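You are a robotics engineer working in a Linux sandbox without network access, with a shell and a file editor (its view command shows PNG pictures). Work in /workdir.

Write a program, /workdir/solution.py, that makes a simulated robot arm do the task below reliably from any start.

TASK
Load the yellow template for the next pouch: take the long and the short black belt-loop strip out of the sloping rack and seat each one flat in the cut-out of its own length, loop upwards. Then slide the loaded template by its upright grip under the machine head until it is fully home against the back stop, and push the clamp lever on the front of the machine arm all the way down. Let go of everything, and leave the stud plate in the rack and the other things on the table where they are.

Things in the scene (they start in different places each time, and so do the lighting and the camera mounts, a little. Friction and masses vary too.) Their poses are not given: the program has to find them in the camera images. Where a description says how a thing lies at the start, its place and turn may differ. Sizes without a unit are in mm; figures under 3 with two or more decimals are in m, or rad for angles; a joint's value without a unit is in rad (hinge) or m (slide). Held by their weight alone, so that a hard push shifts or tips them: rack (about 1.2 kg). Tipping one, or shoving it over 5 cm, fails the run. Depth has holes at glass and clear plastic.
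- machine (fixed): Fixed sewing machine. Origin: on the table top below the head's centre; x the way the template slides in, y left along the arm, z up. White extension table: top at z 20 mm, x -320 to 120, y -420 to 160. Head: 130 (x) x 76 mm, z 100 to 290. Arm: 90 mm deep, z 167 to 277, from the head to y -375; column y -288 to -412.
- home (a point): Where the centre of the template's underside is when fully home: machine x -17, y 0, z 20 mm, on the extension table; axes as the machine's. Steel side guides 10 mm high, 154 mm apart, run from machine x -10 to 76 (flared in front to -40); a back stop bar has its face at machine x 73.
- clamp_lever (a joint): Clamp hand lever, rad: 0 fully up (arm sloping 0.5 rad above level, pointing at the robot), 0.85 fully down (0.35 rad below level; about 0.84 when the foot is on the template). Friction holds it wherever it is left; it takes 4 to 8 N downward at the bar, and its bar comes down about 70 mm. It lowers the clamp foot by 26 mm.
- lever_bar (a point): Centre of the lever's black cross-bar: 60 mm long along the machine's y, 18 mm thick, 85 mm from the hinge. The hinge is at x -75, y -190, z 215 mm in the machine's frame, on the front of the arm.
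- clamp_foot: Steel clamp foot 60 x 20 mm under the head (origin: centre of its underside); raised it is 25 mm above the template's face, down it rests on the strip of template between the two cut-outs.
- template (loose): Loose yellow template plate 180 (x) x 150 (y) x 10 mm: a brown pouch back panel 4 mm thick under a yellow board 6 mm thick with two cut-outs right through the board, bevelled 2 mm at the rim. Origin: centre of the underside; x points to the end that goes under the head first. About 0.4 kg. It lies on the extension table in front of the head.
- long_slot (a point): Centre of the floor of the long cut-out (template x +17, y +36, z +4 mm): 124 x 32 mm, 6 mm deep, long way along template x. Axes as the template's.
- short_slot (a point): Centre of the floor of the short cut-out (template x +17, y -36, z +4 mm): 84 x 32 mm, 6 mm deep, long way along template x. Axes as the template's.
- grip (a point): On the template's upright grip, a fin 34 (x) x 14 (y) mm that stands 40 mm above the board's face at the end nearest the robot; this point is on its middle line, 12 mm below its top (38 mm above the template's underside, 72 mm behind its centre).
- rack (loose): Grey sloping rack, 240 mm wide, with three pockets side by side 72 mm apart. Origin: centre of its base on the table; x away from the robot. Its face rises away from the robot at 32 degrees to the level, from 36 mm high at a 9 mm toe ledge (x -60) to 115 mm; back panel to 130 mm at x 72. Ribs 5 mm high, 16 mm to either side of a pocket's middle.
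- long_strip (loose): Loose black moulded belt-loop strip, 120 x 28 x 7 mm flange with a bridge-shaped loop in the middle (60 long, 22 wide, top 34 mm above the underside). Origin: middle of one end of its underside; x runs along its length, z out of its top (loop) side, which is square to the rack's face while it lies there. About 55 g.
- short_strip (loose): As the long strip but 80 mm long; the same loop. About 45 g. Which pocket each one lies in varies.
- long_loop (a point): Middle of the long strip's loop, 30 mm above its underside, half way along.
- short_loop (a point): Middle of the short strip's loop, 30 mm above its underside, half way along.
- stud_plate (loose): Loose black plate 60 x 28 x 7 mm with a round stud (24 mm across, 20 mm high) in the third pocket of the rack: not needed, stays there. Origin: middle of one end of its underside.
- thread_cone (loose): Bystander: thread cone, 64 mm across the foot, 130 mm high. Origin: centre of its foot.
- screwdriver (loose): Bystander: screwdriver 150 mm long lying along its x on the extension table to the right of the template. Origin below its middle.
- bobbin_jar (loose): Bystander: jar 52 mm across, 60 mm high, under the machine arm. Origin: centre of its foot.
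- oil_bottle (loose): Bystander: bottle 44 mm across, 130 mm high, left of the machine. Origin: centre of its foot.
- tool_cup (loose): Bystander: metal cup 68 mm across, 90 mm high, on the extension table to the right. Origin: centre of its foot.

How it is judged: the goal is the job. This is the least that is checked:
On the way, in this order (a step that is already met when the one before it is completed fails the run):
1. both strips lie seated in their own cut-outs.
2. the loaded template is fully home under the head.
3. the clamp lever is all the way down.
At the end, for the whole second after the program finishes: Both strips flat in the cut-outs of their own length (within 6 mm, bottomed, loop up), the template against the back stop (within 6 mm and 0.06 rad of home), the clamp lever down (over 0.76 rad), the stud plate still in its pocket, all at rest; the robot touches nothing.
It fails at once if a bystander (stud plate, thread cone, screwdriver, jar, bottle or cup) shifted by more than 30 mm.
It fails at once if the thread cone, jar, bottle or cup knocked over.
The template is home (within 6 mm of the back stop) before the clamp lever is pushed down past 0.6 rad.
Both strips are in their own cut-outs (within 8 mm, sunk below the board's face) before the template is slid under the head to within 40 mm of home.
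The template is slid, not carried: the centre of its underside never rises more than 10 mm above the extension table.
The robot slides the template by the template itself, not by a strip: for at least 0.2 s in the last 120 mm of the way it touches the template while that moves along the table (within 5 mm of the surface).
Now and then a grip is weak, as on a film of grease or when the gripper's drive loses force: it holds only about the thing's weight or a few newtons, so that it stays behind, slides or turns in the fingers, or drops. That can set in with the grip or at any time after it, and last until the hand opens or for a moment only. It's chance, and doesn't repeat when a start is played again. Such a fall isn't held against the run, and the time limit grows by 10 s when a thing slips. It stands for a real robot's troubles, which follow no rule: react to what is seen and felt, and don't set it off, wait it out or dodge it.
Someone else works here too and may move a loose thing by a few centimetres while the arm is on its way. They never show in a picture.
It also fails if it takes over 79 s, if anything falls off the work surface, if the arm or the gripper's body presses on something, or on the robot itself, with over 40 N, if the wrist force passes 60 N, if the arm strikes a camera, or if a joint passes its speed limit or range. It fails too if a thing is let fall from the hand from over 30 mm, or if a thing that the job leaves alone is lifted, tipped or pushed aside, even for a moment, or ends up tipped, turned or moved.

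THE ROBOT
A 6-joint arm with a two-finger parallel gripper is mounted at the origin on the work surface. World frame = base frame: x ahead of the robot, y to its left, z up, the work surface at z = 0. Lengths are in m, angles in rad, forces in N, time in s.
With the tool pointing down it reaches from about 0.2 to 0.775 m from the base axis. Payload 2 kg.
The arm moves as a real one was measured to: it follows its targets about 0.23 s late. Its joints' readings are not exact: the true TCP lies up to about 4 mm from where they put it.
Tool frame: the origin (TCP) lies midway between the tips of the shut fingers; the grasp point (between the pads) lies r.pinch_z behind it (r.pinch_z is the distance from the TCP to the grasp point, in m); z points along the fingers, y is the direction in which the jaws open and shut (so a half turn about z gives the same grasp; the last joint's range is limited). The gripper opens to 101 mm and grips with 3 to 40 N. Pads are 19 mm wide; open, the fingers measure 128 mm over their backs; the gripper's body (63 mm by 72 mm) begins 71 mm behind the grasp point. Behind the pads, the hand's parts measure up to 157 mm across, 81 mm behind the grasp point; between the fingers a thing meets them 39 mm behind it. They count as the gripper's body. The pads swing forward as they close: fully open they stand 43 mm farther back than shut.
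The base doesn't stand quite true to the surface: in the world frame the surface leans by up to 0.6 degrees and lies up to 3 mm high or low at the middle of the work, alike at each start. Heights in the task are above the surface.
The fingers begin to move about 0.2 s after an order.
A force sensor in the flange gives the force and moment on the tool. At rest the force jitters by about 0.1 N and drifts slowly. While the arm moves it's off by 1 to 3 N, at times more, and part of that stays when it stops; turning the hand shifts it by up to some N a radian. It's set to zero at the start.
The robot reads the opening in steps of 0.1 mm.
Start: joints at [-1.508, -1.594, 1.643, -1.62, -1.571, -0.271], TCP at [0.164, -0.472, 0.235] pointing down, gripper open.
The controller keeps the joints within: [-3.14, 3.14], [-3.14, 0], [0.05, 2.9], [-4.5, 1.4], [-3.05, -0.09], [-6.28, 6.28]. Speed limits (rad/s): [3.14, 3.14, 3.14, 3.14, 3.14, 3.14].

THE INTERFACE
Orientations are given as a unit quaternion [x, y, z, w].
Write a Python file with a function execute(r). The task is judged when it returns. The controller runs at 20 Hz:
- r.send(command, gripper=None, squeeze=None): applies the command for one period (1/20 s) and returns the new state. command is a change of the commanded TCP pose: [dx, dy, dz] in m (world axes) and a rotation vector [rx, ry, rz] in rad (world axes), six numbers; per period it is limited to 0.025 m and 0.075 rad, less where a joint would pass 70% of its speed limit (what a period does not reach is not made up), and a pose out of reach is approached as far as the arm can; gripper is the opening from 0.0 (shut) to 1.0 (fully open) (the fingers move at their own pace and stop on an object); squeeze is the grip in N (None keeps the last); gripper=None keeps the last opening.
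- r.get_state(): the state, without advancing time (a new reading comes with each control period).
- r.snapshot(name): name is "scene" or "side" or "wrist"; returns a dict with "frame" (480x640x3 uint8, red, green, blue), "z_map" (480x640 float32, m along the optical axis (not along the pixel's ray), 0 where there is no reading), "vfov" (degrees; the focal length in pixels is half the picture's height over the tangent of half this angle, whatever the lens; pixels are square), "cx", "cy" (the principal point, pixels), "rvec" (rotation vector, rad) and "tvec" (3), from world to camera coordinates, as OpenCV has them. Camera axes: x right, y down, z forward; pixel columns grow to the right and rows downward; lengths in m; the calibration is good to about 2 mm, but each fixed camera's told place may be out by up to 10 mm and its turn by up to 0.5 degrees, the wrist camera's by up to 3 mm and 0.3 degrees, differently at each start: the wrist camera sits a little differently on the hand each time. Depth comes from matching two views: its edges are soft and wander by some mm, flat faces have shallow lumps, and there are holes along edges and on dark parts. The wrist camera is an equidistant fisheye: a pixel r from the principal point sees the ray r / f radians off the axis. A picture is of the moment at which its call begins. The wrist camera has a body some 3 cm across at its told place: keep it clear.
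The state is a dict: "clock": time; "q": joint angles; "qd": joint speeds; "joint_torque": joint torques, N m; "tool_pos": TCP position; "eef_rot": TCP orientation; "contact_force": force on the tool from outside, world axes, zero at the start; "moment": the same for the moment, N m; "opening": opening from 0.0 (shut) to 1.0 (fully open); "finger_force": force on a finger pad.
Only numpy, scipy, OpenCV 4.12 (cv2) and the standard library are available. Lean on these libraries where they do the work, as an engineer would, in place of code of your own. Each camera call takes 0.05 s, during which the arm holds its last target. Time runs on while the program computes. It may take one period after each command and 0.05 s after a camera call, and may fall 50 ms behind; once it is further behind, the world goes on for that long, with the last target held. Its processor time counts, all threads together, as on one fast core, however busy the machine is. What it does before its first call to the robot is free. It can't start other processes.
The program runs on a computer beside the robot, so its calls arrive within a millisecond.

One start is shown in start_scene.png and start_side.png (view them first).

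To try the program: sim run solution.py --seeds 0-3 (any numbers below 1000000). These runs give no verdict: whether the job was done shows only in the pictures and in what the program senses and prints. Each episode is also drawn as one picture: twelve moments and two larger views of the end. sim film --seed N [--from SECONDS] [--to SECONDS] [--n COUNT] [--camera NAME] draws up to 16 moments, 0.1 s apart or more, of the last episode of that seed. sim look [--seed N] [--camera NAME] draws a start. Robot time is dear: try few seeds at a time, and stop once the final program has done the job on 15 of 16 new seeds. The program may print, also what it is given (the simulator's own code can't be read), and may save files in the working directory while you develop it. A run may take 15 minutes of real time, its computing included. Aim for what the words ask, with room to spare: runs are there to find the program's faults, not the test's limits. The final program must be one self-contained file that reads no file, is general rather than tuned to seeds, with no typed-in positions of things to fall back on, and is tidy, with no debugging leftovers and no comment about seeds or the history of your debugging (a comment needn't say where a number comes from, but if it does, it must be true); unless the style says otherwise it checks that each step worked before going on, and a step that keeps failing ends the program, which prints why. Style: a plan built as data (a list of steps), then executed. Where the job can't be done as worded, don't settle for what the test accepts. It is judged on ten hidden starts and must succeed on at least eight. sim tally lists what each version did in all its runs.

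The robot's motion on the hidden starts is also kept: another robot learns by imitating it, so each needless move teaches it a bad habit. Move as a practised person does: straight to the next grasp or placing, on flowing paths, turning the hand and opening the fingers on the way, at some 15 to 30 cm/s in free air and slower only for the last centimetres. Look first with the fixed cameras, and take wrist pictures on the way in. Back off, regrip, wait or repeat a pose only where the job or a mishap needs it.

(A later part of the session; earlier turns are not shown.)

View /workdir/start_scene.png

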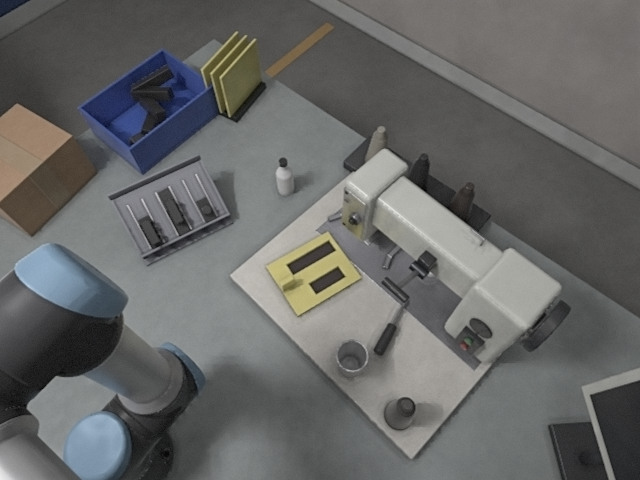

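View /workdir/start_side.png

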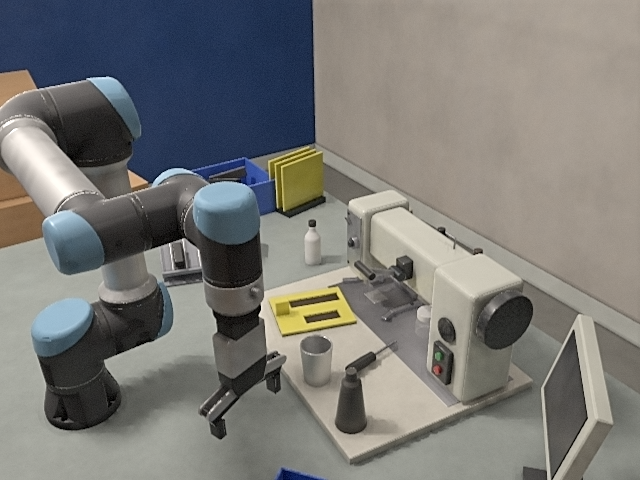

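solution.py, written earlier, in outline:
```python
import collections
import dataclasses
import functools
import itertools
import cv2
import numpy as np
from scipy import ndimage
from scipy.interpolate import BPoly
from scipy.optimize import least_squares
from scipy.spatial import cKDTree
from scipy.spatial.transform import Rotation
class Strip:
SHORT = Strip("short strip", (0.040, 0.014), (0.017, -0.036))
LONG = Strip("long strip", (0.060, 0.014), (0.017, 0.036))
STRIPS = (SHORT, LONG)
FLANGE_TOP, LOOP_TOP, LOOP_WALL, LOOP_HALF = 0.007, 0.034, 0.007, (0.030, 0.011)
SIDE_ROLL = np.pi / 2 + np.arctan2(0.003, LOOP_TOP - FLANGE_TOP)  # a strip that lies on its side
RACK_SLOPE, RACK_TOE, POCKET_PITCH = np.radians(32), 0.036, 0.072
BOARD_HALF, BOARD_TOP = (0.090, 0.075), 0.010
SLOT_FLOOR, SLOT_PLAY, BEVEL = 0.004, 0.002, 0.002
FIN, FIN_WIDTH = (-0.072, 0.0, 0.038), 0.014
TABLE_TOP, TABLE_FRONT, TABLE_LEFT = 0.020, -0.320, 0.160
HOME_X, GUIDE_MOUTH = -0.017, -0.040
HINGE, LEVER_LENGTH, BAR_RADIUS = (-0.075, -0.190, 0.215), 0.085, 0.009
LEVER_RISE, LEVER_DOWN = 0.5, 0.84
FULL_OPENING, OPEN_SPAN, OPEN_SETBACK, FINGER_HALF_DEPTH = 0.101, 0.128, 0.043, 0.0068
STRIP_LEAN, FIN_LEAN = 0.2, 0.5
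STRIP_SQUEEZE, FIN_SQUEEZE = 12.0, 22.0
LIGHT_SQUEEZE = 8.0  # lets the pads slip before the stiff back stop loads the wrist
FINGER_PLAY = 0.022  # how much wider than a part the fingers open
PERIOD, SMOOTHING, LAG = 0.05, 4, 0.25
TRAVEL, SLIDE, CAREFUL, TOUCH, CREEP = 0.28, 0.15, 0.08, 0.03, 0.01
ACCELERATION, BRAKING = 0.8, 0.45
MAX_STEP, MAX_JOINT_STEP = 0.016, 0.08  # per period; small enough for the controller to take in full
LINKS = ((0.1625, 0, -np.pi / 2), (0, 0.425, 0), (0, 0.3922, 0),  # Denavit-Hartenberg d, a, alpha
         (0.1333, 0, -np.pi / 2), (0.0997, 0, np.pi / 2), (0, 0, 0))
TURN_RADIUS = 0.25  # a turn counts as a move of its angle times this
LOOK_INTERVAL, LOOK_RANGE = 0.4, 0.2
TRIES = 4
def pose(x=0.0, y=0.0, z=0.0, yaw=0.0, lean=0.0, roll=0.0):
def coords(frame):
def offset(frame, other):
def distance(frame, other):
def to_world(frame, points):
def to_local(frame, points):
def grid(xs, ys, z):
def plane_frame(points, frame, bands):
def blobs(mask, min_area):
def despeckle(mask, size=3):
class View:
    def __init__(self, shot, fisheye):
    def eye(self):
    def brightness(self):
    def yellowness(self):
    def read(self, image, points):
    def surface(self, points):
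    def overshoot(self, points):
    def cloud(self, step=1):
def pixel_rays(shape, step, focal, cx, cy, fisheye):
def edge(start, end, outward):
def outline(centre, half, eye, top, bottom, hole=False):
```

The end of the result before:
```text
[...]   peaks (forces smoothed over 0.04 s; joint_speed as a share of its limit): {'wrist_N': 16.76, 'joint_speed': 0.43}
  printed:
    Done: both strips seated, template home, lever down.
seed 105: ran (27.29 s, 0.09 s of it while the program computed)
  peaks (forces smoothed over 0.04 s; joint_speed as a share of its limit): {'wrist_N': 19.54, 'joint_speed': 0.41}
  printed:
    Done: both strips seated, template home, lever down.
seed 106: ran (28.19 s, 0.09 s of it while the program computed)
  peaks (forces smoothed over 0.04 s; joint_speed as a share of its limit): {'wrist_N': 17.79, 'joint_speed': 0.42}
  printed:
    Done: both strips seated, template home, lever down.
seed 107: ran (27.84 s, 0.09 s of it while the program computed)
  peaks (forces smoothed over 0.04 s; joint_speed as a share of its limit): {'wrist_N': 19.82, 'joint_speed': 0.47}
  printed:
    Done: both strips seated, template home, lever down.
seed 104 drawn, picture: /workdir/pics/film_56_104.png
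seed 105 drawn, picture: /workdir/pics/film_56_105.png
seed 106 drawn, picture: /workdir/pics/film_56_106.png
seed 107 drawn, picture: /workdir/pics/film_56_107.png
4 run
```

```bash
cd /workdir && python3 -c "
import cv2,numpy as np
ims=[cv2.imread(f'pics/film_56_{s}.png')[675:] for s in range(104,108)]
cv2.imwrite('pics/ends.png',np.vstack(ims))"
```

View /workdir/pics/ends.png

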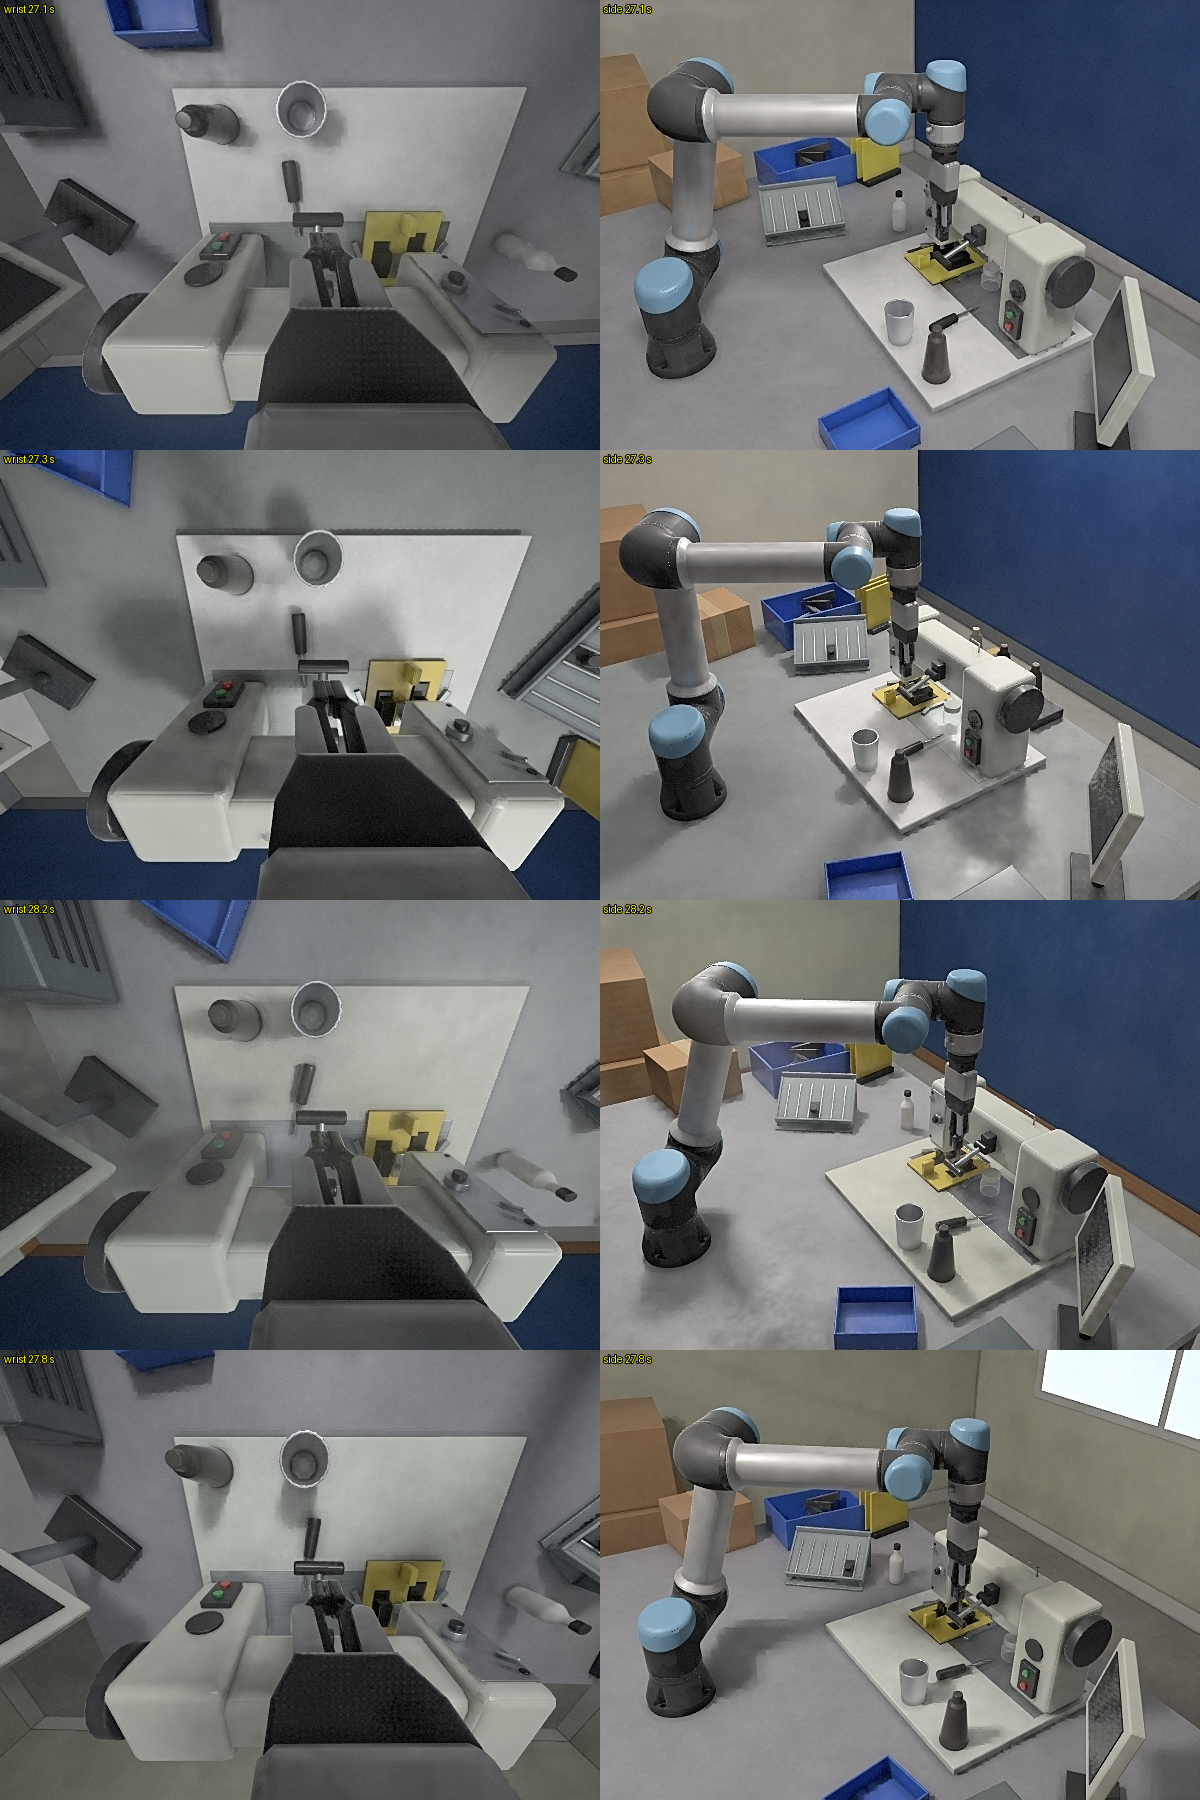

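```bash
cd /workdir && sim run solution.py --seeds 108-111
```

```text
seed 108: ran (36.84 s, 0.09 s of it while the program computed)
  peaks (forces smoothed over 0.04 s; joint_speed as a share of its limit): {'wrist_N': 22.34, 'joint_speed': 0.45}
  printed:
    Could not grip the template: the long strip does not lie flat in its cut-out.
    Could not slide the template home: the template jammed.
    Done: both strips seated, template home, lever down.
seed 109: ran (28.31 s, 0.11 s of it while the program computed)
  peaks (forces smoothed over 0.04 s; joint_speed as a share of its limit): {'wrist_N': 17.92, 'joint_speed': 0.39}
  printed:
    Done: both strips seated, template home, lever down.
seed 110: ran (26.92 s, 0.07 s of it while the program computed)
  peaks (forces smoothed over 0.04 s; joint_speed as a share of its limit): {'wrist_N': 16.81, 'joint_speed': 0.39}
  printed:
    Done: both strips seated, template home, lever down.
seed 111: ran (27.32 s, 0.07 s of it while the program computed)
  peaks (forces smoothed over 0.04 s; joint_speed as a share of its limit): {'wrist_N': 18.23, 'joint_speed': 0.39}
  printed:
    Done: both strips seated, template home, lever down.
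seed 108 drawn, picture: /workdir/pics/film_60_108.png
seed 109 drawn, picture: /workdir/pics/film_60_109.png
seed 110 drawn, picture: /workdir/pics/film_60_110.png
seed 111 drawn, picture: /workdir/pics/film_60_111.png
4 run
```

View /workdir/pics/film_60_108.png

```bash
cd /workdir && sim film --seed 108 --from 14 --to 29 --n 16 --camera wrist; cat dev/run.py; cat dev/show.py
```

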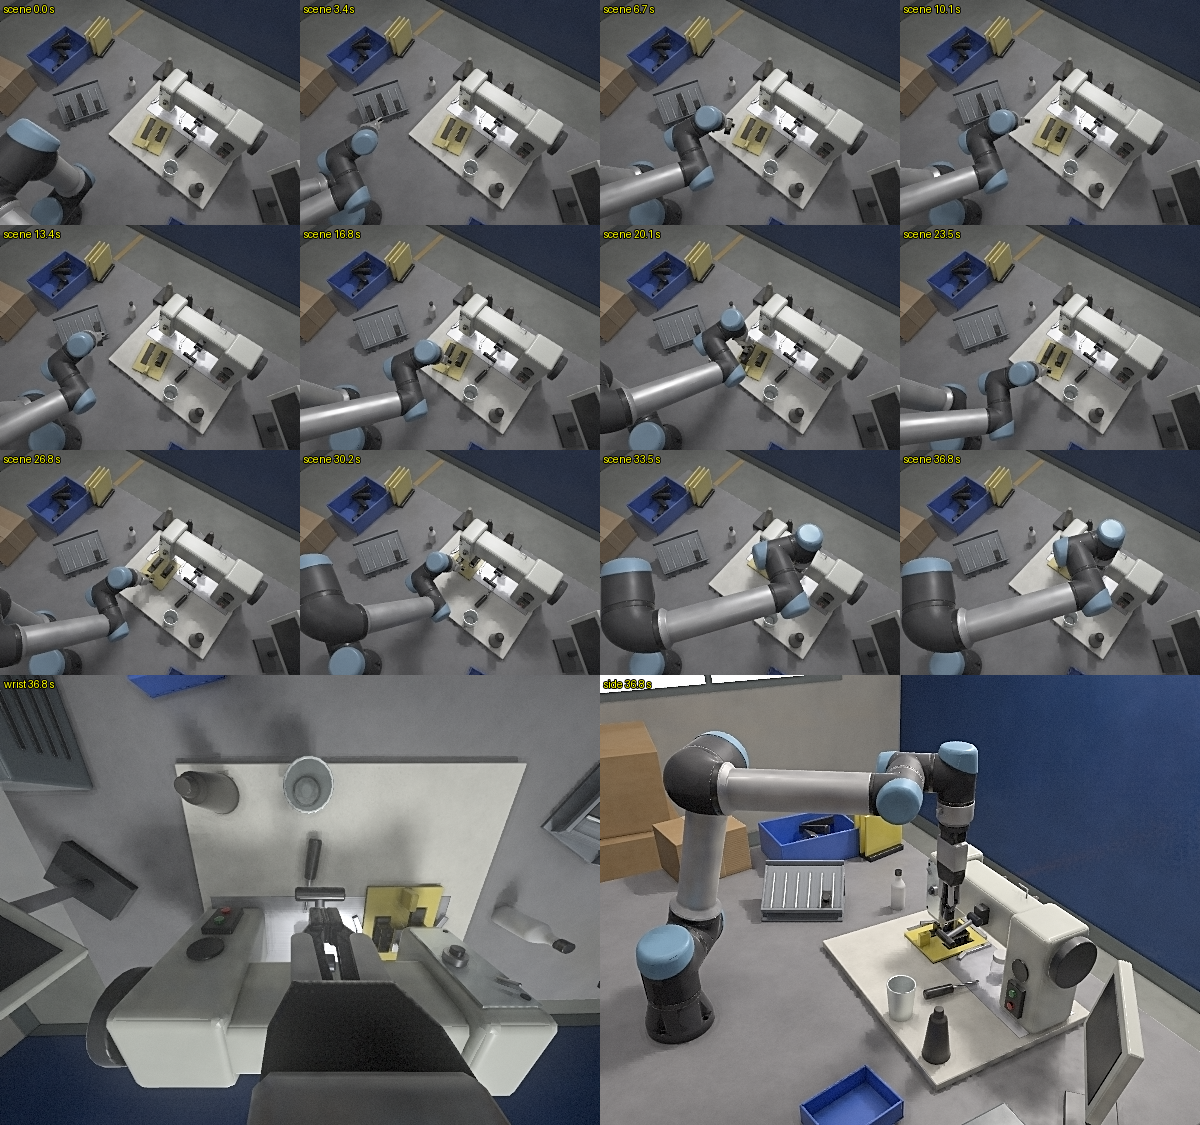

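```text
picture: /workdir/pics/part_1_108.png
import sys,traceback; sys.path[:0]=['/workdir/dev','/workdir']
import numpy as np, solution as S
from rec import Rec
np.set_printoptions(suppress=True,linewidth=200)
def execute(r,hook=None,after=None):
    r=Rec(r); r.hook=hook; r.notes=[]
    def wrap(st):
        def f(job,*a):
            r.tag=st.name.split()[0]+(a[0].name[0] if a else ''); r.job=job; was=job.strips.get(a[0]) if a else None; n=len(r.states)
            try: st.action(job,*a)
            finally:
                F=np.array([s['contact_force'] for s in r.states[n:]] or [[0,0,0]])
                extra=(S.offset(job.slot(a[0]),job.strips[a[0]])*1000).round(1) if r.tag.startswith('seat') else ''
                if r.tag[:4] in('surv','grip') and job.template is not None: extra=('T',(S.offset(job.machine,job.template)*1000).round()[[0,1,3]])
                if r.tag[:4]=='pick': extra=('moved',round(1000*S.distance(was,job.strips[a[0]])))
                if r.tag[:4]=='seat': extra=(extra,'T',(S.offset(job.machine,job.template)*1000).round()[[0,1,3]])
                ff=[s['finger_force'] for s in r.states[n:] if s['g']==0 and .1<s['opening']<.22]
                if r.tag[:4] in('seat','slid') and ff and min(ff)<4: print('WEAK',sum(x<4 for x in ff))
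                if after: after(job,r.tag)
                print(f"{r.tag} t={r.get_state()['clock']:.1f} dF={np.linalg.norm(F-F[0],axis=1).max():.0f}",str(extra).replace('array',''))
        return st._replace(action=f)
    fs=S.fit_strip; cs=S.Job.check_seat; M=[]
    def check(job,view,strip):
        def f(*a,**k):
            o=fs(*a,**k); M.append((round(float(o[1]),2),round(float(S.offset(job.slot(strip),o[0])[2])*1000,1))); return o
        S.fit_strip=f
        try: cs(job,view,strip)
        finally: S.fit_strip=fs
    S.Job.check_seat=check
    S.PLAN[:]=[wrap(s) for s in S.PLAN]
    try: S.execute(r)
    except Exception: traceback.print_exc(file=sys.stdout)
    finally: print('seatchecks',M); r.save('r')
from per import *
import pickle,sys
np.set_printoptions(linewidth=200,suppress=True)
from rec import load; d=load(sys.argv[1]); tags=sys.argv[2].split(',')
for s in d['states']:
    if s['tag'] in tags: print(s['tag'],round(s['clock'],2),(s['tool_pos']*1000).round(1),(s['cmd'][:3]*1000).round(1),s['contact_force'].round(1),round(s['opening']*101,1),round(s['finger_force'],1))
```

View /workdir/pics/part_1_108.png

```bash
cd /workdir && sim run dev/run.py --seeds 108; cat dev/rec.py dev/rp.py; ls -t data | head -3
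```

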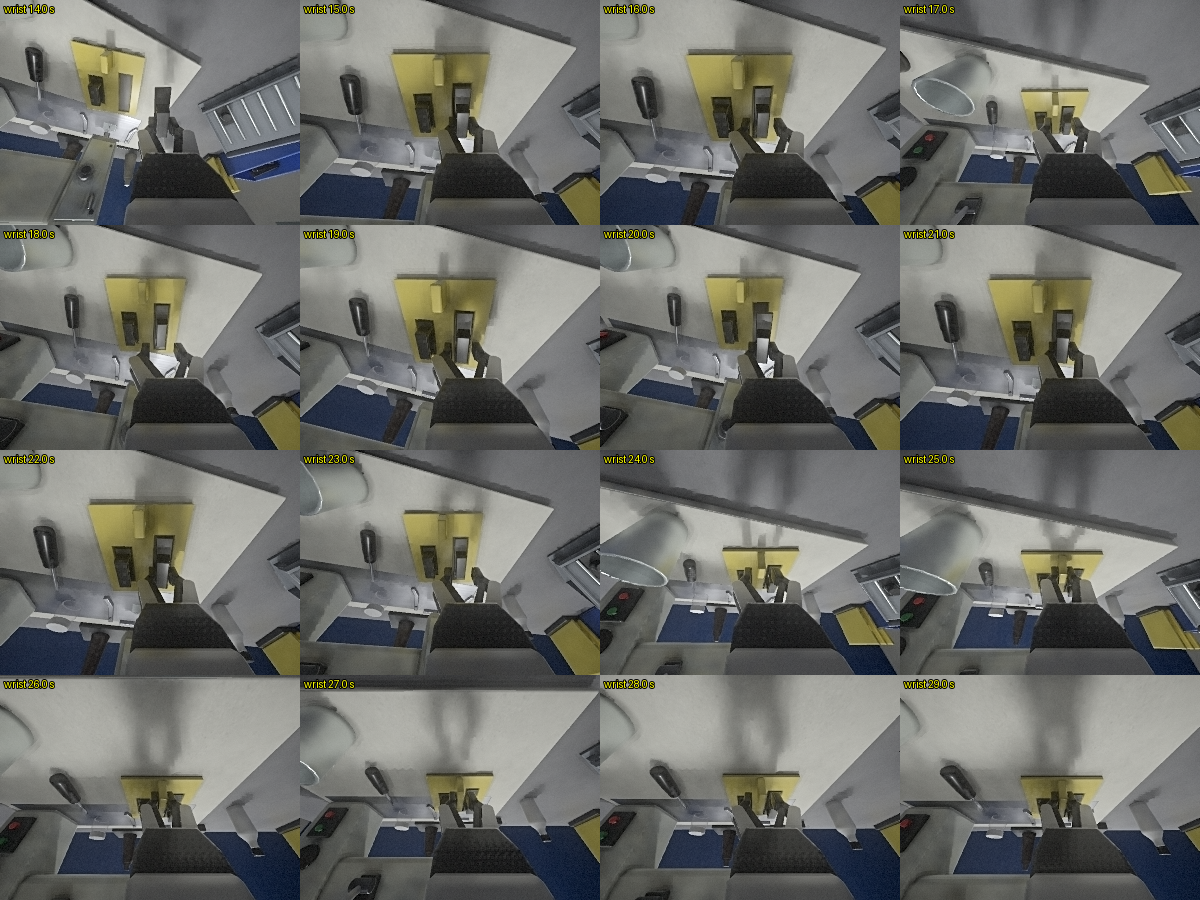

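```text
seed 108: ran (32.24 s, 0.14 s of it while the program computed)
  peaks (forces smoothed over 0.04 s; joint_speed as a share of its limit): {'wrist_N': 23.29, 'joint_speed': 0.46}
  printed:
    survey t=0.2 dF=0 ('T', ([-179.,  -24.,  220.]))
    picks t=4.9 dF=7 ('moved', 9)
    seats t=8.8 dF=10 (([-0.2,  0.6,  0.3, -3.5, -2.7, -2.5]), 'T', ([-178.,  -24.,  221.]))
    pickl t=12.4 dF=6 ('moved', 4)
    seatl t=15.9 dF=9 (([  -0.4,   -2.8,    0.3,    8.7,   -2.8, -106.1]), 'T', ([-179.,  -23.,  219.]))
    Could not seat the long strip: the long strip does not lie flat in its cut-out.
    pickl t=18.1 dF=5 ('moved', 1)
    seatl t=20.5 dF=8 (([  0.1,  -0.8,   0.2,  -8.1,  -1.7, -10.6]), 'T', ([-179.,  -24.,  219.]))
    grip t=22.9 dF=6 ('T', ([-177.,  -23.,  221.]))
    slide t=25.7 dF=21 
    reach t=27.7 dF=3 
    press t=30.9 dF=18 
    Done: both strips seated, template home, lever down.
    seatchecks [(0.88, 0.3), (0.89, 0.3), (0.87, 0.2), (0.95, 0.5)]
    saved /workdir/data/r7199
seed 108 drawn, picture: /workdir/pics/film_61_108.png
1 run
import pickle,os,time
class Rec:
    def __init__(s,r): s.r=r; s.pinch_z=r.pinch_z; s.states=[]; s.shots=[]; s.tag=''; s.hook=None
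    def send(s,c,gripper=None,squeeze=None):
        if s.hook: c,gripper,squeeze=s.hook(s,c,gripper,squeeze)
        st=s.r.send(c,gripper=gripper,squeeze=squeeze); s.states.append(dict(st,cmd=c,g=gripper,tag=s.tag)); return st
    def get_state(s): return s.r.get_state()
    def snapshot(s,n):
        st=s.r.get_state(); x=s.r.snapshot(n); s.shots.append(dict(x,name=n,state=st,tag=s.tag)); return x
    def save(s,pre):
        d=f'/workdir/data/{pre}{int(s.shots[1]["vfov"]*1e6+s.shots[1]["tvec"].sum()*1e6)%10000}'; os.makedirs(d,exist_ok=True)
        for f in os.listdir(d): os.remove(d+'/'+f)
        pickle.dump(s.states,open(d+'/states.pkl','wb'))
        for i,x in enumerate(s.shots): pickle.dump(x,open(d+f'/{i:03d}.pkl','wb'))
        print('saved',d)
def load(d):
    d='/workdir/data/'+d
    return dict(states=pickle.load(open(d+'/states.pkl','rb')),shots=[pickle.load(open(d+'/'+f,'rb')) for f in sorted(os.listdir(d)) if f[0].isdigit()])
import sys; sys.path.insert(0,'/workdir')
from solution import *
from rec import load
import time
np.set_printoptions(linewidth=200,suppress=True)
def c(T): return None if T is None else (coords(T)*1000).round(1)
class Fake:
    def __init__(s,d): s.d=d; s.i=0; s.pinch_z=.015
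    def get_state(s): return s.d['shots'][s.i]['state']
    def snapshot(s,n): s.i+=1; return s.d['shots'][s.i-1]
def start(n):
    d=load(n); f=Fake(d); j=Job(f); j.survey(); return d,f,j
r7199
r4880
r680
```

```bash
cd /workdir/dev && python3 show.py r7199 slide; ls ../data
```

```bash
cd /workdir/dev && cat > seatstat.py <<'E'
from rp import *
import solution as S
for n in sys.argv[1:]:
    d,f,j=start(n)
    seenl=False
    for i,s in enumerate(d['shots']):
        if i<2 or s['name']!='wrist' or s['tag'][:4] not in('seat','grip'): continue
        f.i=i; view,hand=j.look()
        op=s['state']['opening']*101>27
        j.seated=set(STRIPS) if s['tag']=='grip' else ({SHORT,LONG} if s['tag']=='seatl' and op else {SHORT} if (s['tag']=='seatl' or op) else set())
        j.see_template(view)
        if not op: continue
        for st in (STRIPS if s['tag']=='grip' else [SHORT if s['tag']=='seats' else LONG]):
            loop = to_world(j.slot(st), grid(np.linspace(-0.025, 0.025, 9), [-0.007, 0.0, 0.007], LOOP_TOP))
            hid=(view.overshoot(loop) < -0.025).mean()
            if hid>.25: continue
            fr,m=fit_strip(view,st,j.slot(st),[0.005, 0.005, 0.005, 0.02, 0.05, 0.02])
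            h=to_local(j.slot(st),view.surface(loop))[...,2]-LOOP_TOP
            print(n,i,s['tag'],st.name[0],(offset(j.slot(st),fr)*1000).round(1),round(m,2),'top',round(np.nanmedian(h)*1000,1),np.isfinite(h).mean().round(2))
E
python3 seatstat.py r7199 r4880 r680 r3387 r7366
```

```text
slide 22.92 [488.2 -94.5  50.6] [-0.   0.3 -0. ] [-2.  -1.7  4.9] 13.3 21.8
slide 22.97 [488.2 -94.5  50.6] [-0.  1. -0.] [-2.2 -2.   5.1] 13.3 21.8
slide 23.02 [488.2 -94.5  50.5] [-0.  2. -0.] [ 0.1 -2.9  2.7] 13.3 21.4
slide 23.07 [488.3 -94.2  50.6] [-0.   3.3 -0. ] [ 0.2 -3.2  2.7] 13.3 21.3
slide 23.12 [488.3 -93.4  50.5] [-0.   4.2 -0. ] [ 0.7 -3.6  2.3] 13.3 21.3
slide 23.17 [488.2 -92.   50.5] [ 0.   4.8 -0. ] [ 1.3 -4.5  2. ] 13.3 21.3
slide 23.22 [488.2 -89.8  50.5] [ 0.3  5.1 -0. ] [ 1.4 -3.7  2.9] 13.3 21.3
slide 23.27 [488.3 -86.9  50.4] [1.2 5.  0. ] [ 1.3 -4.3  3.6] 13.3 21.4
slide 23.37 [488.7 -79.6  50.3] [2.9 4.3 0. ] [ 1.  -4.1  3.4] 13.3 21.6
slide 23.42 [489.2 -76.1  50.3] [4.8 3.2 0. ] [ 0.5 -4.7  3.4] 13.3 21.6
slide 23.47 [490.2 -72.9  50.3] [6.4 1.9 0.1] [-1.5 -3.9  2.1] 13.3 21.7
slide 23.52 [492.1 -69.6  50.2] [7.4 0.7 0.1] [-2.4 -4.5  3.3] 13.3 21.7
slide 23.57 [495.1 -66.7  50.2] [7.5 0.2 0.1] [-2.7 -3.6  1.4] 13.3 21.7
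slide 23.62 [499.3 -64.4  50.3] [ 7.5 -0.   0.1] [-2.2 -3.6 -0.3] 13.3 21.4
slide 23.67 [504.4 -62.6  50.3] [ 7.5 -0.1  0.1] [-1.5 -2.7 -2.1] 13.3 21.2
slide 23.77 [516.2 -60.4  50.4] [ 7.5 -0.1  0.1] [-0.1 -1.6 -3.5] 13.3 20.9
slide 23.82 [521.6 -59.8  50.4] [ 7.5 -0.2  0.1] [-0.2 -1.8 -4. ] 13.3 20.9
slide 23.87 [527.1 -59.4  50.4] [ 7.5 -0.2  0.1] [-0.7 -3.4 -2. ] 13.3 20.9
slide 23.92 [533.1 -59.2  50.5] [ 7.5 -0.2  0.1] [ 0.2 -2.5 -2.3] 13.3 20.9
slide 23.97 [539.5 -59.2  50.6] [ 7.5 -0.2  0.1] [-1.5 -2.2 -2.5] 13.3 20.9
slide 24.02 [546.2 -59.2  50.7] [ 7.5 -0.2  0.1] [-1.4 -1.4 -3.1] 13.3 20.9
slide 24.07 [553.2 -59.3  50.8] [ 7.5 -0.2  0.1] [-1.8 -2.3 -3.1] 13.3 20.9
slide 24.17 [567.  -59.4  50.8] [ 7.5 -0.2  0.1] [-3.3  0.9 -6.7] 13.3 20.9
slide 24.22 [573.1 -59.3  50.8] [ 7.5 -0.2  0.1] [-1.4 -1.  -3.1] 13.3 20.9
slide 24.27 [578.9 -59.4  50.8] [ 7.5 -0.2  0.1] [-1.2 -0.  -2.3] 13.3 20.9
slide 24.32 [585.1 -59.5  50.9] [ 7.5 -0.2  0.1] [-2.  -0.8 -3.1] 13.3 20.9
slide 24.37 [591.7 -59.7  51. ] [ 7.2 -0.2  0.1] [-1.2  0.7 -3.1] 13.3 20.9
slide 24.42 [598.4 -59.8  51. ] [ 6.6 -0.2  0.1] [-2.   0.3 -3.7] 13.3 20.9
slide 24.47 [605.3 -60.   51.1] [ 5.7 -0.2  0.1] [-1.3  1.5 -2.2] 13.3 21.0
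slide 24.57 [618.5 -60.3  51.2] [ 4.4 -0.2  0. ] [-0.9  2.1 -3.5] 13.3 21.0
slide 24.62 [623.7 -60.3  51.2] [ 2.8 -0.1  0. ] [-2.5  2.1 -3.7] 13.3 21.0
slide 24.67 [628.3 -60.5  51.1] [ 1.7 -0.1  0. ] [-0.3  1.4 -4.9] 13.9 8.2
slide 24.72 [632.4 -60.6  51.1] [ 0.9 -0.1  0. ] [-1.1  1.9 -4.1] 13.9 8.4
slide 24.77 [635.8 -60.6  51.1] [ 0.4 -0.   0. ] [-1.   2.4 -3.7] 13.9 8.5
slide 24.82 [638.5 -60.6  51.1] [ 0.5 -0.   0. ] [-0.5  2.4 -3.3] 13.9 8.7
slide 24.87 [640.6 -60.7  51.1] [ 0.5 -0.   0. ] [-1.1  2.1 -3.2] 13.9 8.8
slide 24.92 [642.2 -60.7  51.2] [ 0.5 -0.   0. ] [-1.3  2.9 -3.2] 13.9 8.9
slide 24.97 [643.4 -60.7  51.1] [ 0.5 -0.   0. ] [-1.4  3.1 -3. ] 13.9 8.9
slide 25.02 [644.4 -60.7  51.1] [ 0.5 -0.   0. ] [-1.3  2.7 -2.9] 13.9 9.0
slide 25.07 [645.2 -60.7  51.1] [ 0.5 -0.   0. ] [-1.7  2.9 -2.8] 13.9 9.1
slide 25.12 [645.9 -60.7  51.1] [ 0.5 -0.   0. ] [-1.8  2.5 -3. ] 13.9 9.1
slide 25.17 [646.6 -60.7  51.1] [ 0.5 -0.   0. ] [-0.9  2.8 -3. ] 13.9 9.1
slide 25.22 [647.2 -60.7  51.1] [ 0.5 -0.   0. ] [-1.7  2.7 -2.6] 13.9 9.1
slide 25.27 [647.7 -60.7  51.1] [ 0.5 -0.   0. ] [-1.6  3.1 -3.2] 13.9 9.1
slide 25.32 [648.2 -60.7  51.1] [ 0.5 -0.   0. ] [-1.4  3.9 -3.4] 13.9 9.1
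slide 25.37 [648.8 -60.8  51.2] [ 0.5 -0.   0. ] [-3.   3.7 -2.1] 13.9 9.3
slide 25.42 [649.  -60.7  50.9] [ 0.5 -0.   0. ] [-16.6   5.5   6.3] 13.9 10.6
slide 25.47 [649.2 -60.6  50.9] [-3.1  1.1 -1.1] [-21.2   5.6   8.4] 13.9 10.8
slide 25.52 [649.5 -60.6  50.8] [0. 0. 0.] [-20.9   5.6   8.5] 13.9 10.8
slide 25.57 [649.4 -60.5  50.8] [0. 0. 0.] [-15.1   4.3   5.7] 13.9 10.1
slide 25.62 [649.3 -60.4  50.8] [0. 0. 0.] [-7.8  2.4  2.2] 13.9 9.3
slide 25.67 [649.6 -60.8  51.1] [0. 0. 0.] [ 0.4 -1.8  0.4] 18.8 0.0
slide 25.72 [649.5 -60.9  51.2] [0. 0. 0.] [ 0.3 -1.5  0.3] 25.1 0.0
e0.pkl
e1.pkl
r1003
r1710
r1840
r219
r2762
r3387
r3398
r396
r4227
r4880
r4920
r5187
r6068
r680
r6966
r7199
r7366
r7842
r8454
r9074
r9334
s0.pkl
s1.pkl
s2.pkl
s3.pkl
s4.pkl
s5.pkl
s6.pkl
s7.pkl
x_1135.pkl
x_2485.pkl
```

```text
r7199 10 seats s [-0.2  0.6  0.3 -3.5 -2.7 -2.5] 0.88 top 0.3 1.0
r7199 19 seatl l [  -0.4   -2.8    0.3    8.7   -2.8 -106.1] 0.89 top 0.4 1.0
r7199 28 seatl l [  0.1  -0.8   0.2  -8.1  -1.7 -10.6] 0.87 top 0.2 1.0
r7199 29 grip s [-0.2  2.6  0.3 11.5 -3.7 33.7] 0.89 top 0.2 1.0
r7199 29 grip l [ 0.6 -0.5  0.4 -5.9  3.9  1.2] 0.83 top 0.1 1.0
r7199 30 grip s [-0.7  2.9  0.   0.1 -5.2 50.4] 0.92 top -0.0 1.0
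r7199 30 grip l [  0.1  -1.9   0.3 -21.    6.1 -41.4] 0.85 top 0.1 1.0
r7199 31 grip l [ -1.   -2.5   0.5  -0.1  -3.  -47.2] 0.95 top 0.5 1.0
r7199 32 grip l [ -0.3  -2.1  -0.3  -1.8 -15.2 -47.6] 0.66 top 0.1 0.93
r4880 10 seats s [ -0.8  -1.8   0.2  -1.4 -12.  -47.2] 0.83 top 0.2 1.0
r4880 19 seatl l [ -0.5  -2.2   0.    4.4  -8.4 -71.8] 0.82 top 0.2 1.0
r4880 20 grip s [-0.6  2.   0.2  2.2 -7.6 34.7] 0.87 top 0.3 1.0
r4880 20 grip l [-0.5 -0.   0.1  7.  -5.  -8.6] 0.79 top 0.0 1.0
r4880 21 grip s [  0.3   2.2  -0.2  -2.5 -17.9  37.3] 0.89 top -0.1 1.0
r4880 21 grip l [  0.4  -2.2  -0.4   2.8 -15.  -84.6] 0.83 top -0.2 1.0
r4880 22 grip l [  0.3  -1.   -0.1 -17.3 -13.8 -17.8] 0.83 top 0.1 0.93
r4880 23 grip l [ -1.1  -1.9  -0.2  -0.3 -12.7 -49. ] 0.6 top 0.5 0.93
r680 10 seats s [ 0.   0.   0.4 -0.7 -0.4 -9.2] 0.83 top 0.5 0.96
r680 19 seatl l [ -0.1  -1.    0.4 -16.   -2.2 -28.1] 0.84 top 0.4 1.0
r680 20 grip s [-0.2  2.2 -0.   8.  -3.6 36.3] 0.97 top -0.0 1.0
r680 20 grip l [  0.3  -0.2   0.1  -1.4  -0.5 -11.6] 0.81 top 0.0 1.0
r680 21 grip s [  1.    1.8  -0.2 -10.7 -14.4  17.1] 0.91 top -0.3 1.0
r680 21 grip l [  1.5  -0.8   0.1 -33.7  -1.5 -39. ] 0.84 top 0.1 1.0
r680 22 grip l [ -0.1  -2.7  -0.4   2.7 -25.4 -81.9] 0.88 top 0.2 1.0
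r680 23 grip l [  -0.6   -2.7    0.1    1.   -13.7 -106.8] 0.57 top 1.2 0.96
r3387 10 seats s [ -0.4  -0.1   0.3 -15.   -2.7  -1. ] 0.85 top 0.4 1.0
r3387 19 seatl l [ -0.4   0.3   0.2 -13.1  -3.3   6.8] 0.88 top 0.3 1.0
r3387 20 grip s [-0.5  2.3  0.2  8.1 -6.4 44.3] 0.93 top 0.5 1.0
r3387 20 grip l [-0.2  0.3  0.1 -5.8 -2.1  5.9] 0.83 top 0.2 1.0
r3387 21 grip s [-0.6  2.2  0.1  5.  -8.4 46.6] 0.94 top 0.3 1.0
r3387 21 grip l [ -0.6  -0.8   0.3 -33.4  -1.3 -22.7] 0.89 top 0.3 1.0
r3387 22 grip l [ -0.3  -2.4  -0.1  -2.3  -9.4 -65.8] 0.89 top 0.4 0.96
r3387 23 grip l [ -1.   -1.8   0.2  -0.8  -8.4 -43.5] 0.68 top 0.3 1.0
r7366 10 seats s [ -0.4  -1.7   0.1   4.6  -2.1 -59.4] 0.84 top 0.3 1.0
r7366 19 seatl l [ -0.1  -1.5   0.2  -2.7   1.6 -65.6] 0.82 top 0.2 1.0
r7366 20 grip s [-0.6  2.3  0.  10.  -6.6 38.2] 0.88 top 0.2 0.96
r7366 20 grip l [  0.1   0.7   0.3 -14.    3.2   2.7] 0.79 top 0.3 1.0
r7366 21 grip s [-0.6  2.9  0.2  1.7 -0.9 61.2] 0.86 top 0.5 1.0
r7366 21 grip l [ -0.2  -1.1   0.5 -11.    5.  -47.1] 0.81 top 0.5 1.0
r7366 22 grip l [ -0.6   0.5   0.1 -47.4  -9.2  -4.7] 0.76 top 0.2 1.0
r7366 23 grip l [  -0.8   -1.7   -0.2    5.2  -20.6 -100.8] 0.55 top 0.5 0.96
```

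```bash
cd /workdir/dev && cat > slidestat.py <<'E'
from rp import *
import os,pickle
for n in sorted(os.listdir('../data')):
    if n[0]!='r': continue
    st=pickle.load(open(f'../data/{n}/states.pkl','rb'))
    s=[x for x in st if x['tag']=='slide' and x['finger_force']>15]
    if not s: continue
    F=np.array([x['contact_force'] for x in s]); F0=F[0]; P=np.array([x['tool_pos'] for x in s])
    print(n,len(s),'F0',F0.round(0),'min',(F-F0).min(0).round(0),'max',(F-F0).max(0).round(0),'dz',((P[-1]-P[0])*1000).round(1))
E
python3 slidestat.py
cat > mstat.py <<'E'
from rp import *
for n in sys.argv[1:]:
    d,f,j=start(n); print(n,'survey',c(j.machine))
    for i,s in enumerate(d['shots']):
        if i<2 or s['tag'][:4] not in('seat','grip','slid','reac'): continue
        f.i=i; view,hand=j.look()
        j.seated=set(STRIPS) if s['tag'][:4]!='seat' else ({SHORT} if s['tag']=='seatl' else set())
        m=find_machine(view,j.machine)
        if m is not None: j.machine=m
        t=find_template(view,j.template,j.seated)
        if t is not None: j.template=t
        print(i,s['tag'],round(s['state']['clock'],1),'M',c(m),'T',None if t is None else (offset(j.machine,t)*1000).round(1), 'held',None if t is None or s['tag']!='slide' else (offset(hand,t)*1000).round(1))
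E
python3 mstat.py r7199
```

```text
r1003 26 F0 [-0. -1.  4.] min [-1. -2. -7.] max [3. 4. 0.] dz [130.7   6.    1.1]
r1710 31 F0 [-4.  3.  3.] min [-2. -3. -8.] max [2. 3. 4.] dz [133.9 -50.7   1.4]
r1840 23 F0 [-1. -4.  5.] min [ 0. -1. -7.] max [4. 2. 0.] dz [104.1 -18.    1. ]
r219 31 F0 [-2.  2.  5.] min [-1. -1. -7.] max [2. 3. 0.] dz [116.5   9.    0.4]
r2762 28 F0 [-1.  5.  4.] min [-1. -3. -8.] max [3. 0. 0.] dz [116.8 -13.    1. ]
r3387 31 F0 [ 1. -3.  6.] min [-2. -3. -8.] max [3. 2. 2.] dz [122.9  41.6   0.9]
r3398 29 F0 [-4. -2.  4.] min [-1. -3. -8.] max [3. 2. 0.] dz [124.6 -17.5   1.3]
r396 34 F0 [-4.  3.  4.] min [-1. -4. -8.] max [3. 1. 0.] dz [116.3  37.5   0.8]
r4227 28 F0 [-4. -2.  4.] min [-3. -0. -6.] max [2. 3. 0.] dz [107.1  -7.4   0.4]
r4880 22 F0 [2. 0. 5.] min [-1. -1. -8.] max [3. 4. 0.] dz [101.4 -10.6   0.7]
r4920 30 F0 [-3. -0.  5.] min [-1. -3. -9.] max [4. 1. 0.] dz [136.3  -8.2   1.4]
r6068 30 F0 [-4.  1.  3.] min [-1. -2. -8.] max [3. 3. 2.] dz [118.9 -38.4   1.1]
r680 26 F0 [-2. -0.  3.] min [-0. -2. -6.] max [3. 2. 0.] dz [129.5 -23.4   0.7]
r6966 26 F0 [-1.  3.  4.] min [-1. -2. -7.] max [3. 2. 5.] dz [ 80.5 -48.8   0.5]
r7199 31 F0 [-2. -2.  5.] min [ -1.  -3. -12.] max [3. 4. 0.] dz [135.5  34.2   0.6]
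r7366 29 F0 [-2. -1.  4.] min [-1. -2. -8.] max [3. 4. 3.] dz [112.2 -52.    1. ]
r7842 31 F0 [-2. -2.  5.] min [-1. -3. -8.] max [2. 2. 0.] dz [117.6   5.2   0.5]
r8454 32 F0 [-1. -1.  4.] min [-2. -2. -8.] max [2. 2. 3.] dz [133.8 -16.3   1.2]
r9074 23 F0 [-3.  7.  3.] min [-0. -2. -9.] max [3. 0. 0.] dz [109.5   5.2   0.8]
r9334 30 F0 [-1.  3.  5.] min [-2. -3. -9.] max [2. 2. 0.] dz [129.9  -6.6   1.1]
r7199 survey [720.9 -65.2  -1.8 -24.4  -7.5   4. ]
6 seats 6.6 M None T [-168.8  -20.2   26.4  214.5    9.    -9.6] held None
7 seats 7.0 M [731.2 -63.    7.7 -28.7  10.2  -1. ] T [-177.7  -23.5   19.6  218.9   -6.    -1.8] held None
8 seats 7.3 M [732.  -62.8   7.3 -29.5   9.2  -3. ] T [-178.3  -23.8   19.6  220.2   -2.3    3.8] held None
9 seats 7.6 M None T [-178.3  -23.7   19.3  220.4    0.6    2.5] held None
10 seats 8.7 M None T [-178.3  -23.7   19.1  220.6   -1.     2.5] held None
15 seatl 13.7 M None T [-180.5  -23.8   19.8  221.2   -1.1    6.9] held None
16 seatl 14.1 M None T [-179.   -23.5   19.8  219.4   -5.1    3.4] held None
17 seatl 14.4 M None T [-178.6  -23.4   19.4  220.    -4.    -0.9] held None
18 seatl 14.7 M None T [-178.6  -23.4   19.2  219.6    0.4   -0.3] held None
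19 seatl 15.8 M None T [-178.6  -23.5   19.1  219.4   -1.    -0.6] held None
24 seatl 18.5 M None T [-178.6  -23.2   19.3  220.    -0.1    1.1] held None
25 seatl 18.9 M None T [-178.6  -23.2   19.4  220.2   -0.7    0.5] held None
26 seatl 19.0 M None T [-178.5  -23.3   19.4  219.9   -1.8    3.3] held None
27 seatl 19.4 M None T [-178.6  -23.4   19.1  220.5   -0.6    0.5] held None
28 seatl 20.4 M None T [-178.6  -23.6   19.1  219.7   -2.2   -0.3] held None
29 grip 20.8 M None T [-178.5  -23.5   19.2  219.4   -1.6   -1.4] held None
30 grip 21.2 M [731.  -63.5   7.9 -30.6  12.   -0.3] T [-177.3  -23.2   19.6  221.1   -8.6   -0.8] held None
31 grip 21.5 M [730.5 -63.3   8.6 -29.2  12.7  -0.6] T [-176.6  -23.6   19.2  219.1   -9.3   -3.1] held None
32 grip 21.9 M [730.1 -64.1   8.2 -29.6  10.5  -0.5] T [-177.3  -23.4   19.6  221.1   -2.9   -3.1] held None
33 slide 23.3 M [730.  -64.2   7.9 -29.    9.6  -0.1] T [-176.4  -18.9   19.6  168.5    0.3    1.7] held [  45.2   -0.2  -53.2   -4.2 -496.6    4.3]
34 slide 23.7 M [730.4 -63.6   8.  -29.   11.2  -0.5] T [-160.5   -3.8   19.7   29.    -2.1    3.4] held [  45.2   -0.2  -52.9   -2.6 -495.8    5.4]
35 slide 24.1 M None T [-111.8   -0.9   19.5    1.1   -3.6    1.8] held [  45.1   -0.2  -53.    -3.4 -497.9    2.8]
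36 slide 24.5 M None T [-59.7   0.4  19.2   5.4  -3.6   0.8] held [  45.1    0.3  -53.     2.6 -497.8    3.8]
37 reach 26.7 M None T [-15.3   1.   19.4   4.8   3.1   2.7] held None
38 reach 27.1 M None T [-14.2   0.8  19.3   3.2   9.    2.2] held None
39 reach 27.5 M [733.2 -63.4   6.5 -30.3   9.6  -2.4] T [-16.8   0.5  20.    7.2   7.9  -9.7] held None
40 reach 27.6 M [733.7 -64.    6.  -33.3   7.9  -2.8] T [-17.1   1.2  19.8   9.2   4.6  -6.7] held None
```

```bash
cd /workdir/dev && cat > ystat.py <<'E'
from rp import *
import os
for n in sorted(os.listdir('../data')):
    if n[0]!='r': continue
    try:
        d,f,j=start(n); out=[]; Ms=[]
        for i,s in enumerate(d['shots']):
            if i<2 or s['tag'][:4] not in('seat','grip','slid','reac'): continue
            f.i=i; view,hand=j.look()
            j.seated=set(STRIPS) if s['tag'][:4]!='seat' else ({SHORT} if s['tag']=='seatl' else set())
            m=find_machine(view,j.machine)
            if m is not None and s['tag']!='reach': j.machine=m; Ms.append(m)
            t=find_template(view,j.template,j.seated)
            if t is not None: j.template=t
            if t is not None and (s['tag']=='reach' or s['tag']=='slide'): out.append((s['tag'][0],*(offset(j.machine,t)*1000).round(1)[[0,1,3]].tolist()))
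        s=[x for x in d['states'] if x['tag']=='slide']
        F=np.array([x['contact_force'] for x in s]); ff=np.array([x['finger_force'] for x in s])
        k=np.where((ff>5)&(ff<15))[0][-12:-7]
        print(n,'Fy',(F[k,1].mean()-F[-1,1]).round(1),out[-5:]); print('     M y',[round(offset(Ms[-1],m)[1]*1000,1) for m in Ms])
    except Exception as e: print(n,'err',e)
E
python3 ystat.py
```

```text
r1003 Fy 2.2 [('s', -79.3, 0.1, 7.0), ('r', -16.0, 1.2, 9.2), ('r', -15.2, 1.1, 8.4), ('r', -14.4, 1.3, 6.9), ('r', -13.9, 1.2, 5.3)]
     M y [np.float64(0.2), np.float64(-0.1), np.float64(-0.3), np.float64(0.0)]
r1710 Fy 0.1 [('s', -60.4, 1.0, -1.3), ('r', -15.4, 0.5, -3.8), ('r', -15.3, 0.1, -5.9), ('r', -15.3, 0.1, 0.2), ('r', -14.8, 0.8, -2.5)]
     M y [np.float64(1.6), np.float64(1.1), np.float64(1.4), np.float64(1.1), np.float64(1.2), np.float64(1.0), np.float64(0.0)]
r1840 Fy 1.9 [('s', -57.7, -0.1, -0.3), ('r', -15.2, -0.2, 1.9), ('r', -14.2, -0.3, 3.6), ('r', -14.2, -0.3, 0.2), ('r', -13.4, 0.1, 3.1)]
     M y [np.float64(0.2), np.float64(-0.1), np.float64(0.0)]
r219 Fy 3.3 [('s', -59.4, 0.1, 8.6), ('r', -14.9, 0.4, 5.8), ('r', -14.5, 0.2, 7.0), ('r', -14.4, 0.2, 7.2), ('r', -14.3, 0.5, 9.9)]
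     M y [np.float64(0.4), np.float64(-0.4), np.float64(0.0)]
r2762 Fy 0.2 [('s', -89.4, -0.1, -3.7), ('r', -15.3, -0.1, -2.0), ('r', -14.4, -0.2, -2.9), ('r', -14.3, 0.1, 1.1), ('r', -14.1, 0.4, 1.2)]
     M y [np.float64(-0.0), np.float64(-0.1), np.float64(-0.3), np.float64(0.0)]
r3387 Fy 4.2 [('s', -65.0, 0.5, 6.6), ('r', -14.9, 0.8, 5.6), ('r', -13.3, 0.5, 1.7), ('r', -13.1, 0.5, 5.4), ('r', -12.8, 0.8, 9.4)]
     M y [np.float64(-0.1), np.float64(-0.0), np.float64(0.0), np.float64(-0.1), np.float64(0.0)]
r3398 Fy -0.2 [('s', -47.2, -0.1, -0.8), ('r', -15.1, 0.0, -1.7), ('r', -13.7, -0.0, -0.4), ('r', -13.6, -0.1, 0.6), ('r', -13.6, 0.2, 2.1)]
     M y [np.float64(-0.0), np.float64(0.1), np.float64(-0.5), np.float64(-0.0)]
r396 Fy 0.2 [('s', -71.7, -0.4, 0.3), ('r', -14.9, 0.1, -3.0), ('r', -14.4, 0.1, -1.0), ('r', -13.4, 0.4, 0.4), ('r', -13.3, 0.4, 3.1)]
     M y [np.float64(0.5), np.float64(-0.3), np.float64(-0.7), np.float64(-0.4), np.float64(0.6), np.float64(0.2), np.float64(0.0)]
r4227 Fy 3.4 [('s', -96.2, 0.3, 6.7), ('r', -16.2, 0.7, 5.9), ('r', -16.0, 0.2, 6.6), ('r', -15.9, 0.4, 11.2), ('r', -15.7, 0.9, 13.4)]
     M y [np.float64(-0.1), np.float64(0.0), np.float64(-0.3), np.float64(-0.0)]
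r4880 Fy 3.8 [('s', -48.4, 0.8, 8.6), ('r', -15.9, 0.7, 6.0), ('r', -15.3, 0.1, 7.6), ('r', -14.8, -0.8, 4.2), ('r', -14.3, -0.3, 5.7)]
     M y [np.float64(0.9), np.float64(-0.1), np.float64(-0.0)]
r4920 Fy 1.4 [('s', -58.4, 0.7, 5.3), ('r', -15.0, 0.6, -0.2), ('r', -14.1, 0.2, 1.5), ('r', -14.1, -0.1, -3.1), ('r', -13.9, 0.5, 3.7)]
     M y [np.float64(0.8), np.float64(0.5), np.float64(0.5), np.float64(-0.1), np.float64(0.0)]
r5187 err too many indices for array: array is 1-dimensional, but 2 were indexed
r6068 Fy -0.2 [('s', -52.7, 0.2, -1.4), ('r', -14.6, 0.5, -2.0), ('r', -13.9, 0.6, -0.8), ('r', -13.9, 0.7, -2.4), ('r', -13.6, 1.2, 2.5)]
     M y [np.float64(0.7), np.float64(0.2), np.float64(0.3), np.float64(-0.4), np.float64(0.0)]
r680 Fy 3.7 [('s', -75.0, 0.7, 5.7), ('r', -15.9, 0.6, 5.7), ('r', -16.2, -0.3, 8.8), ('r', -16.3, -1.4, 6.8), ('r', -15.7, -1.3, 6.2)]
     M y [np.float64(0.8), np.float64(0.8), np.float64(0.4), np.float64(0.0), np.float64(-0.0)]
r6966 Fy -0.6 [('s', -78.2, 0.5, -3.0), ('r', -15.3, 0.9, -3.0), ('r', -14.8, 1.1, -4.0), ('r', -14.8, 1.6, -2.0), ('r', -14.6, 1.3, -8.9)]
     M y [np.float64(-0.2), np.float64(-0.2), np.float64(1.2), np.float64(1.2), np.float64(0.5), np.float64(0.7), np.float64(-0.1), np.float64(0.0)]
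r7199 Fy 4.3 [('s', -59.7, 0.4, 5.4), ('r', -15.3, 1.0, 4.8), ('r', -14.2, 0.8, 3.2), ('r', -13.9, 0.8, 5.9), ('r', -13.6, 1.0, 4.8)]
     M y [np.float64(0.6), np.float64(0.8), np.float64(0.1), np.float64(0.2), np.float64(-0.5), np.float64(-0.6), np.float64(0.0)]
r7366 Fy -0.0 [('s', -45.9, 0.6, -0.3), ('r', -15.9, 1.0, 2.0), ('r', -15.7, 1.1, 4.8), ('r', -14.7, 1.0, -1.0), ('r', -14.6, 0.9, -0.2)]
     M y [np.float64(0.7), np.float64(1.2), np.float64(0.8), np.float64(-0.2), np.float64(-0.0)]
r7842 Fy 4.6 [('s', -58.6, -0.2, 7.6), ('r', -14.8, -1.1, 1.8), ('r', -13.9, -2.3, 0.6), ('r', -13.9, -3.4, 4.5), ('r', -13.2, -2.5, 6.3)]
     M y [np.float64(-0.1), np.float64(-0.8), np.float64(0.0)]
r8454 Fy 2.6 [('s', -72.9, 0.9, 3.0), ('r', -14.8, 1.4, 2.7), ('r', -14.2, 1.0, -0.2), ('r', -13.8, 0.7, 0.2), ('r', -13.5, 1.0, 1.9)]
     M y [np.float64(-0.5), np.float64(0.1), np.float64(0.9), np.float64(1.3), np.float64(0.6), np.float64(0.5), np.float64(0.0)]
r9074 Fy 0.8 [('s', -57.0, 0.1, 0.9), ('r', -14.9, 0.2, -3.7), ('r', -14.6, 0.2, -2.0), ('r', -14.0, 0.4, 0.1), ('r', -13.4, 0.4, 0.3)]
     M y [np.float64(0.8), np.float64(0.1), np.float64(0.0)]
r9334 Fy 3.4 [('s', -54.2, 0.3, 4.6), ('r', -14.7, 0.4, -1.1), ('r', -14.2, 0.1, 0.7), ('r', -14.0, -0.1, 4.1), ('r', -13.3, 0.1, 4.9)]
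     M y [np.float64(0.7), np.float64(0.5), np.float64(-0.2), np.float64(-0.3), np.float64(0.0)]
```

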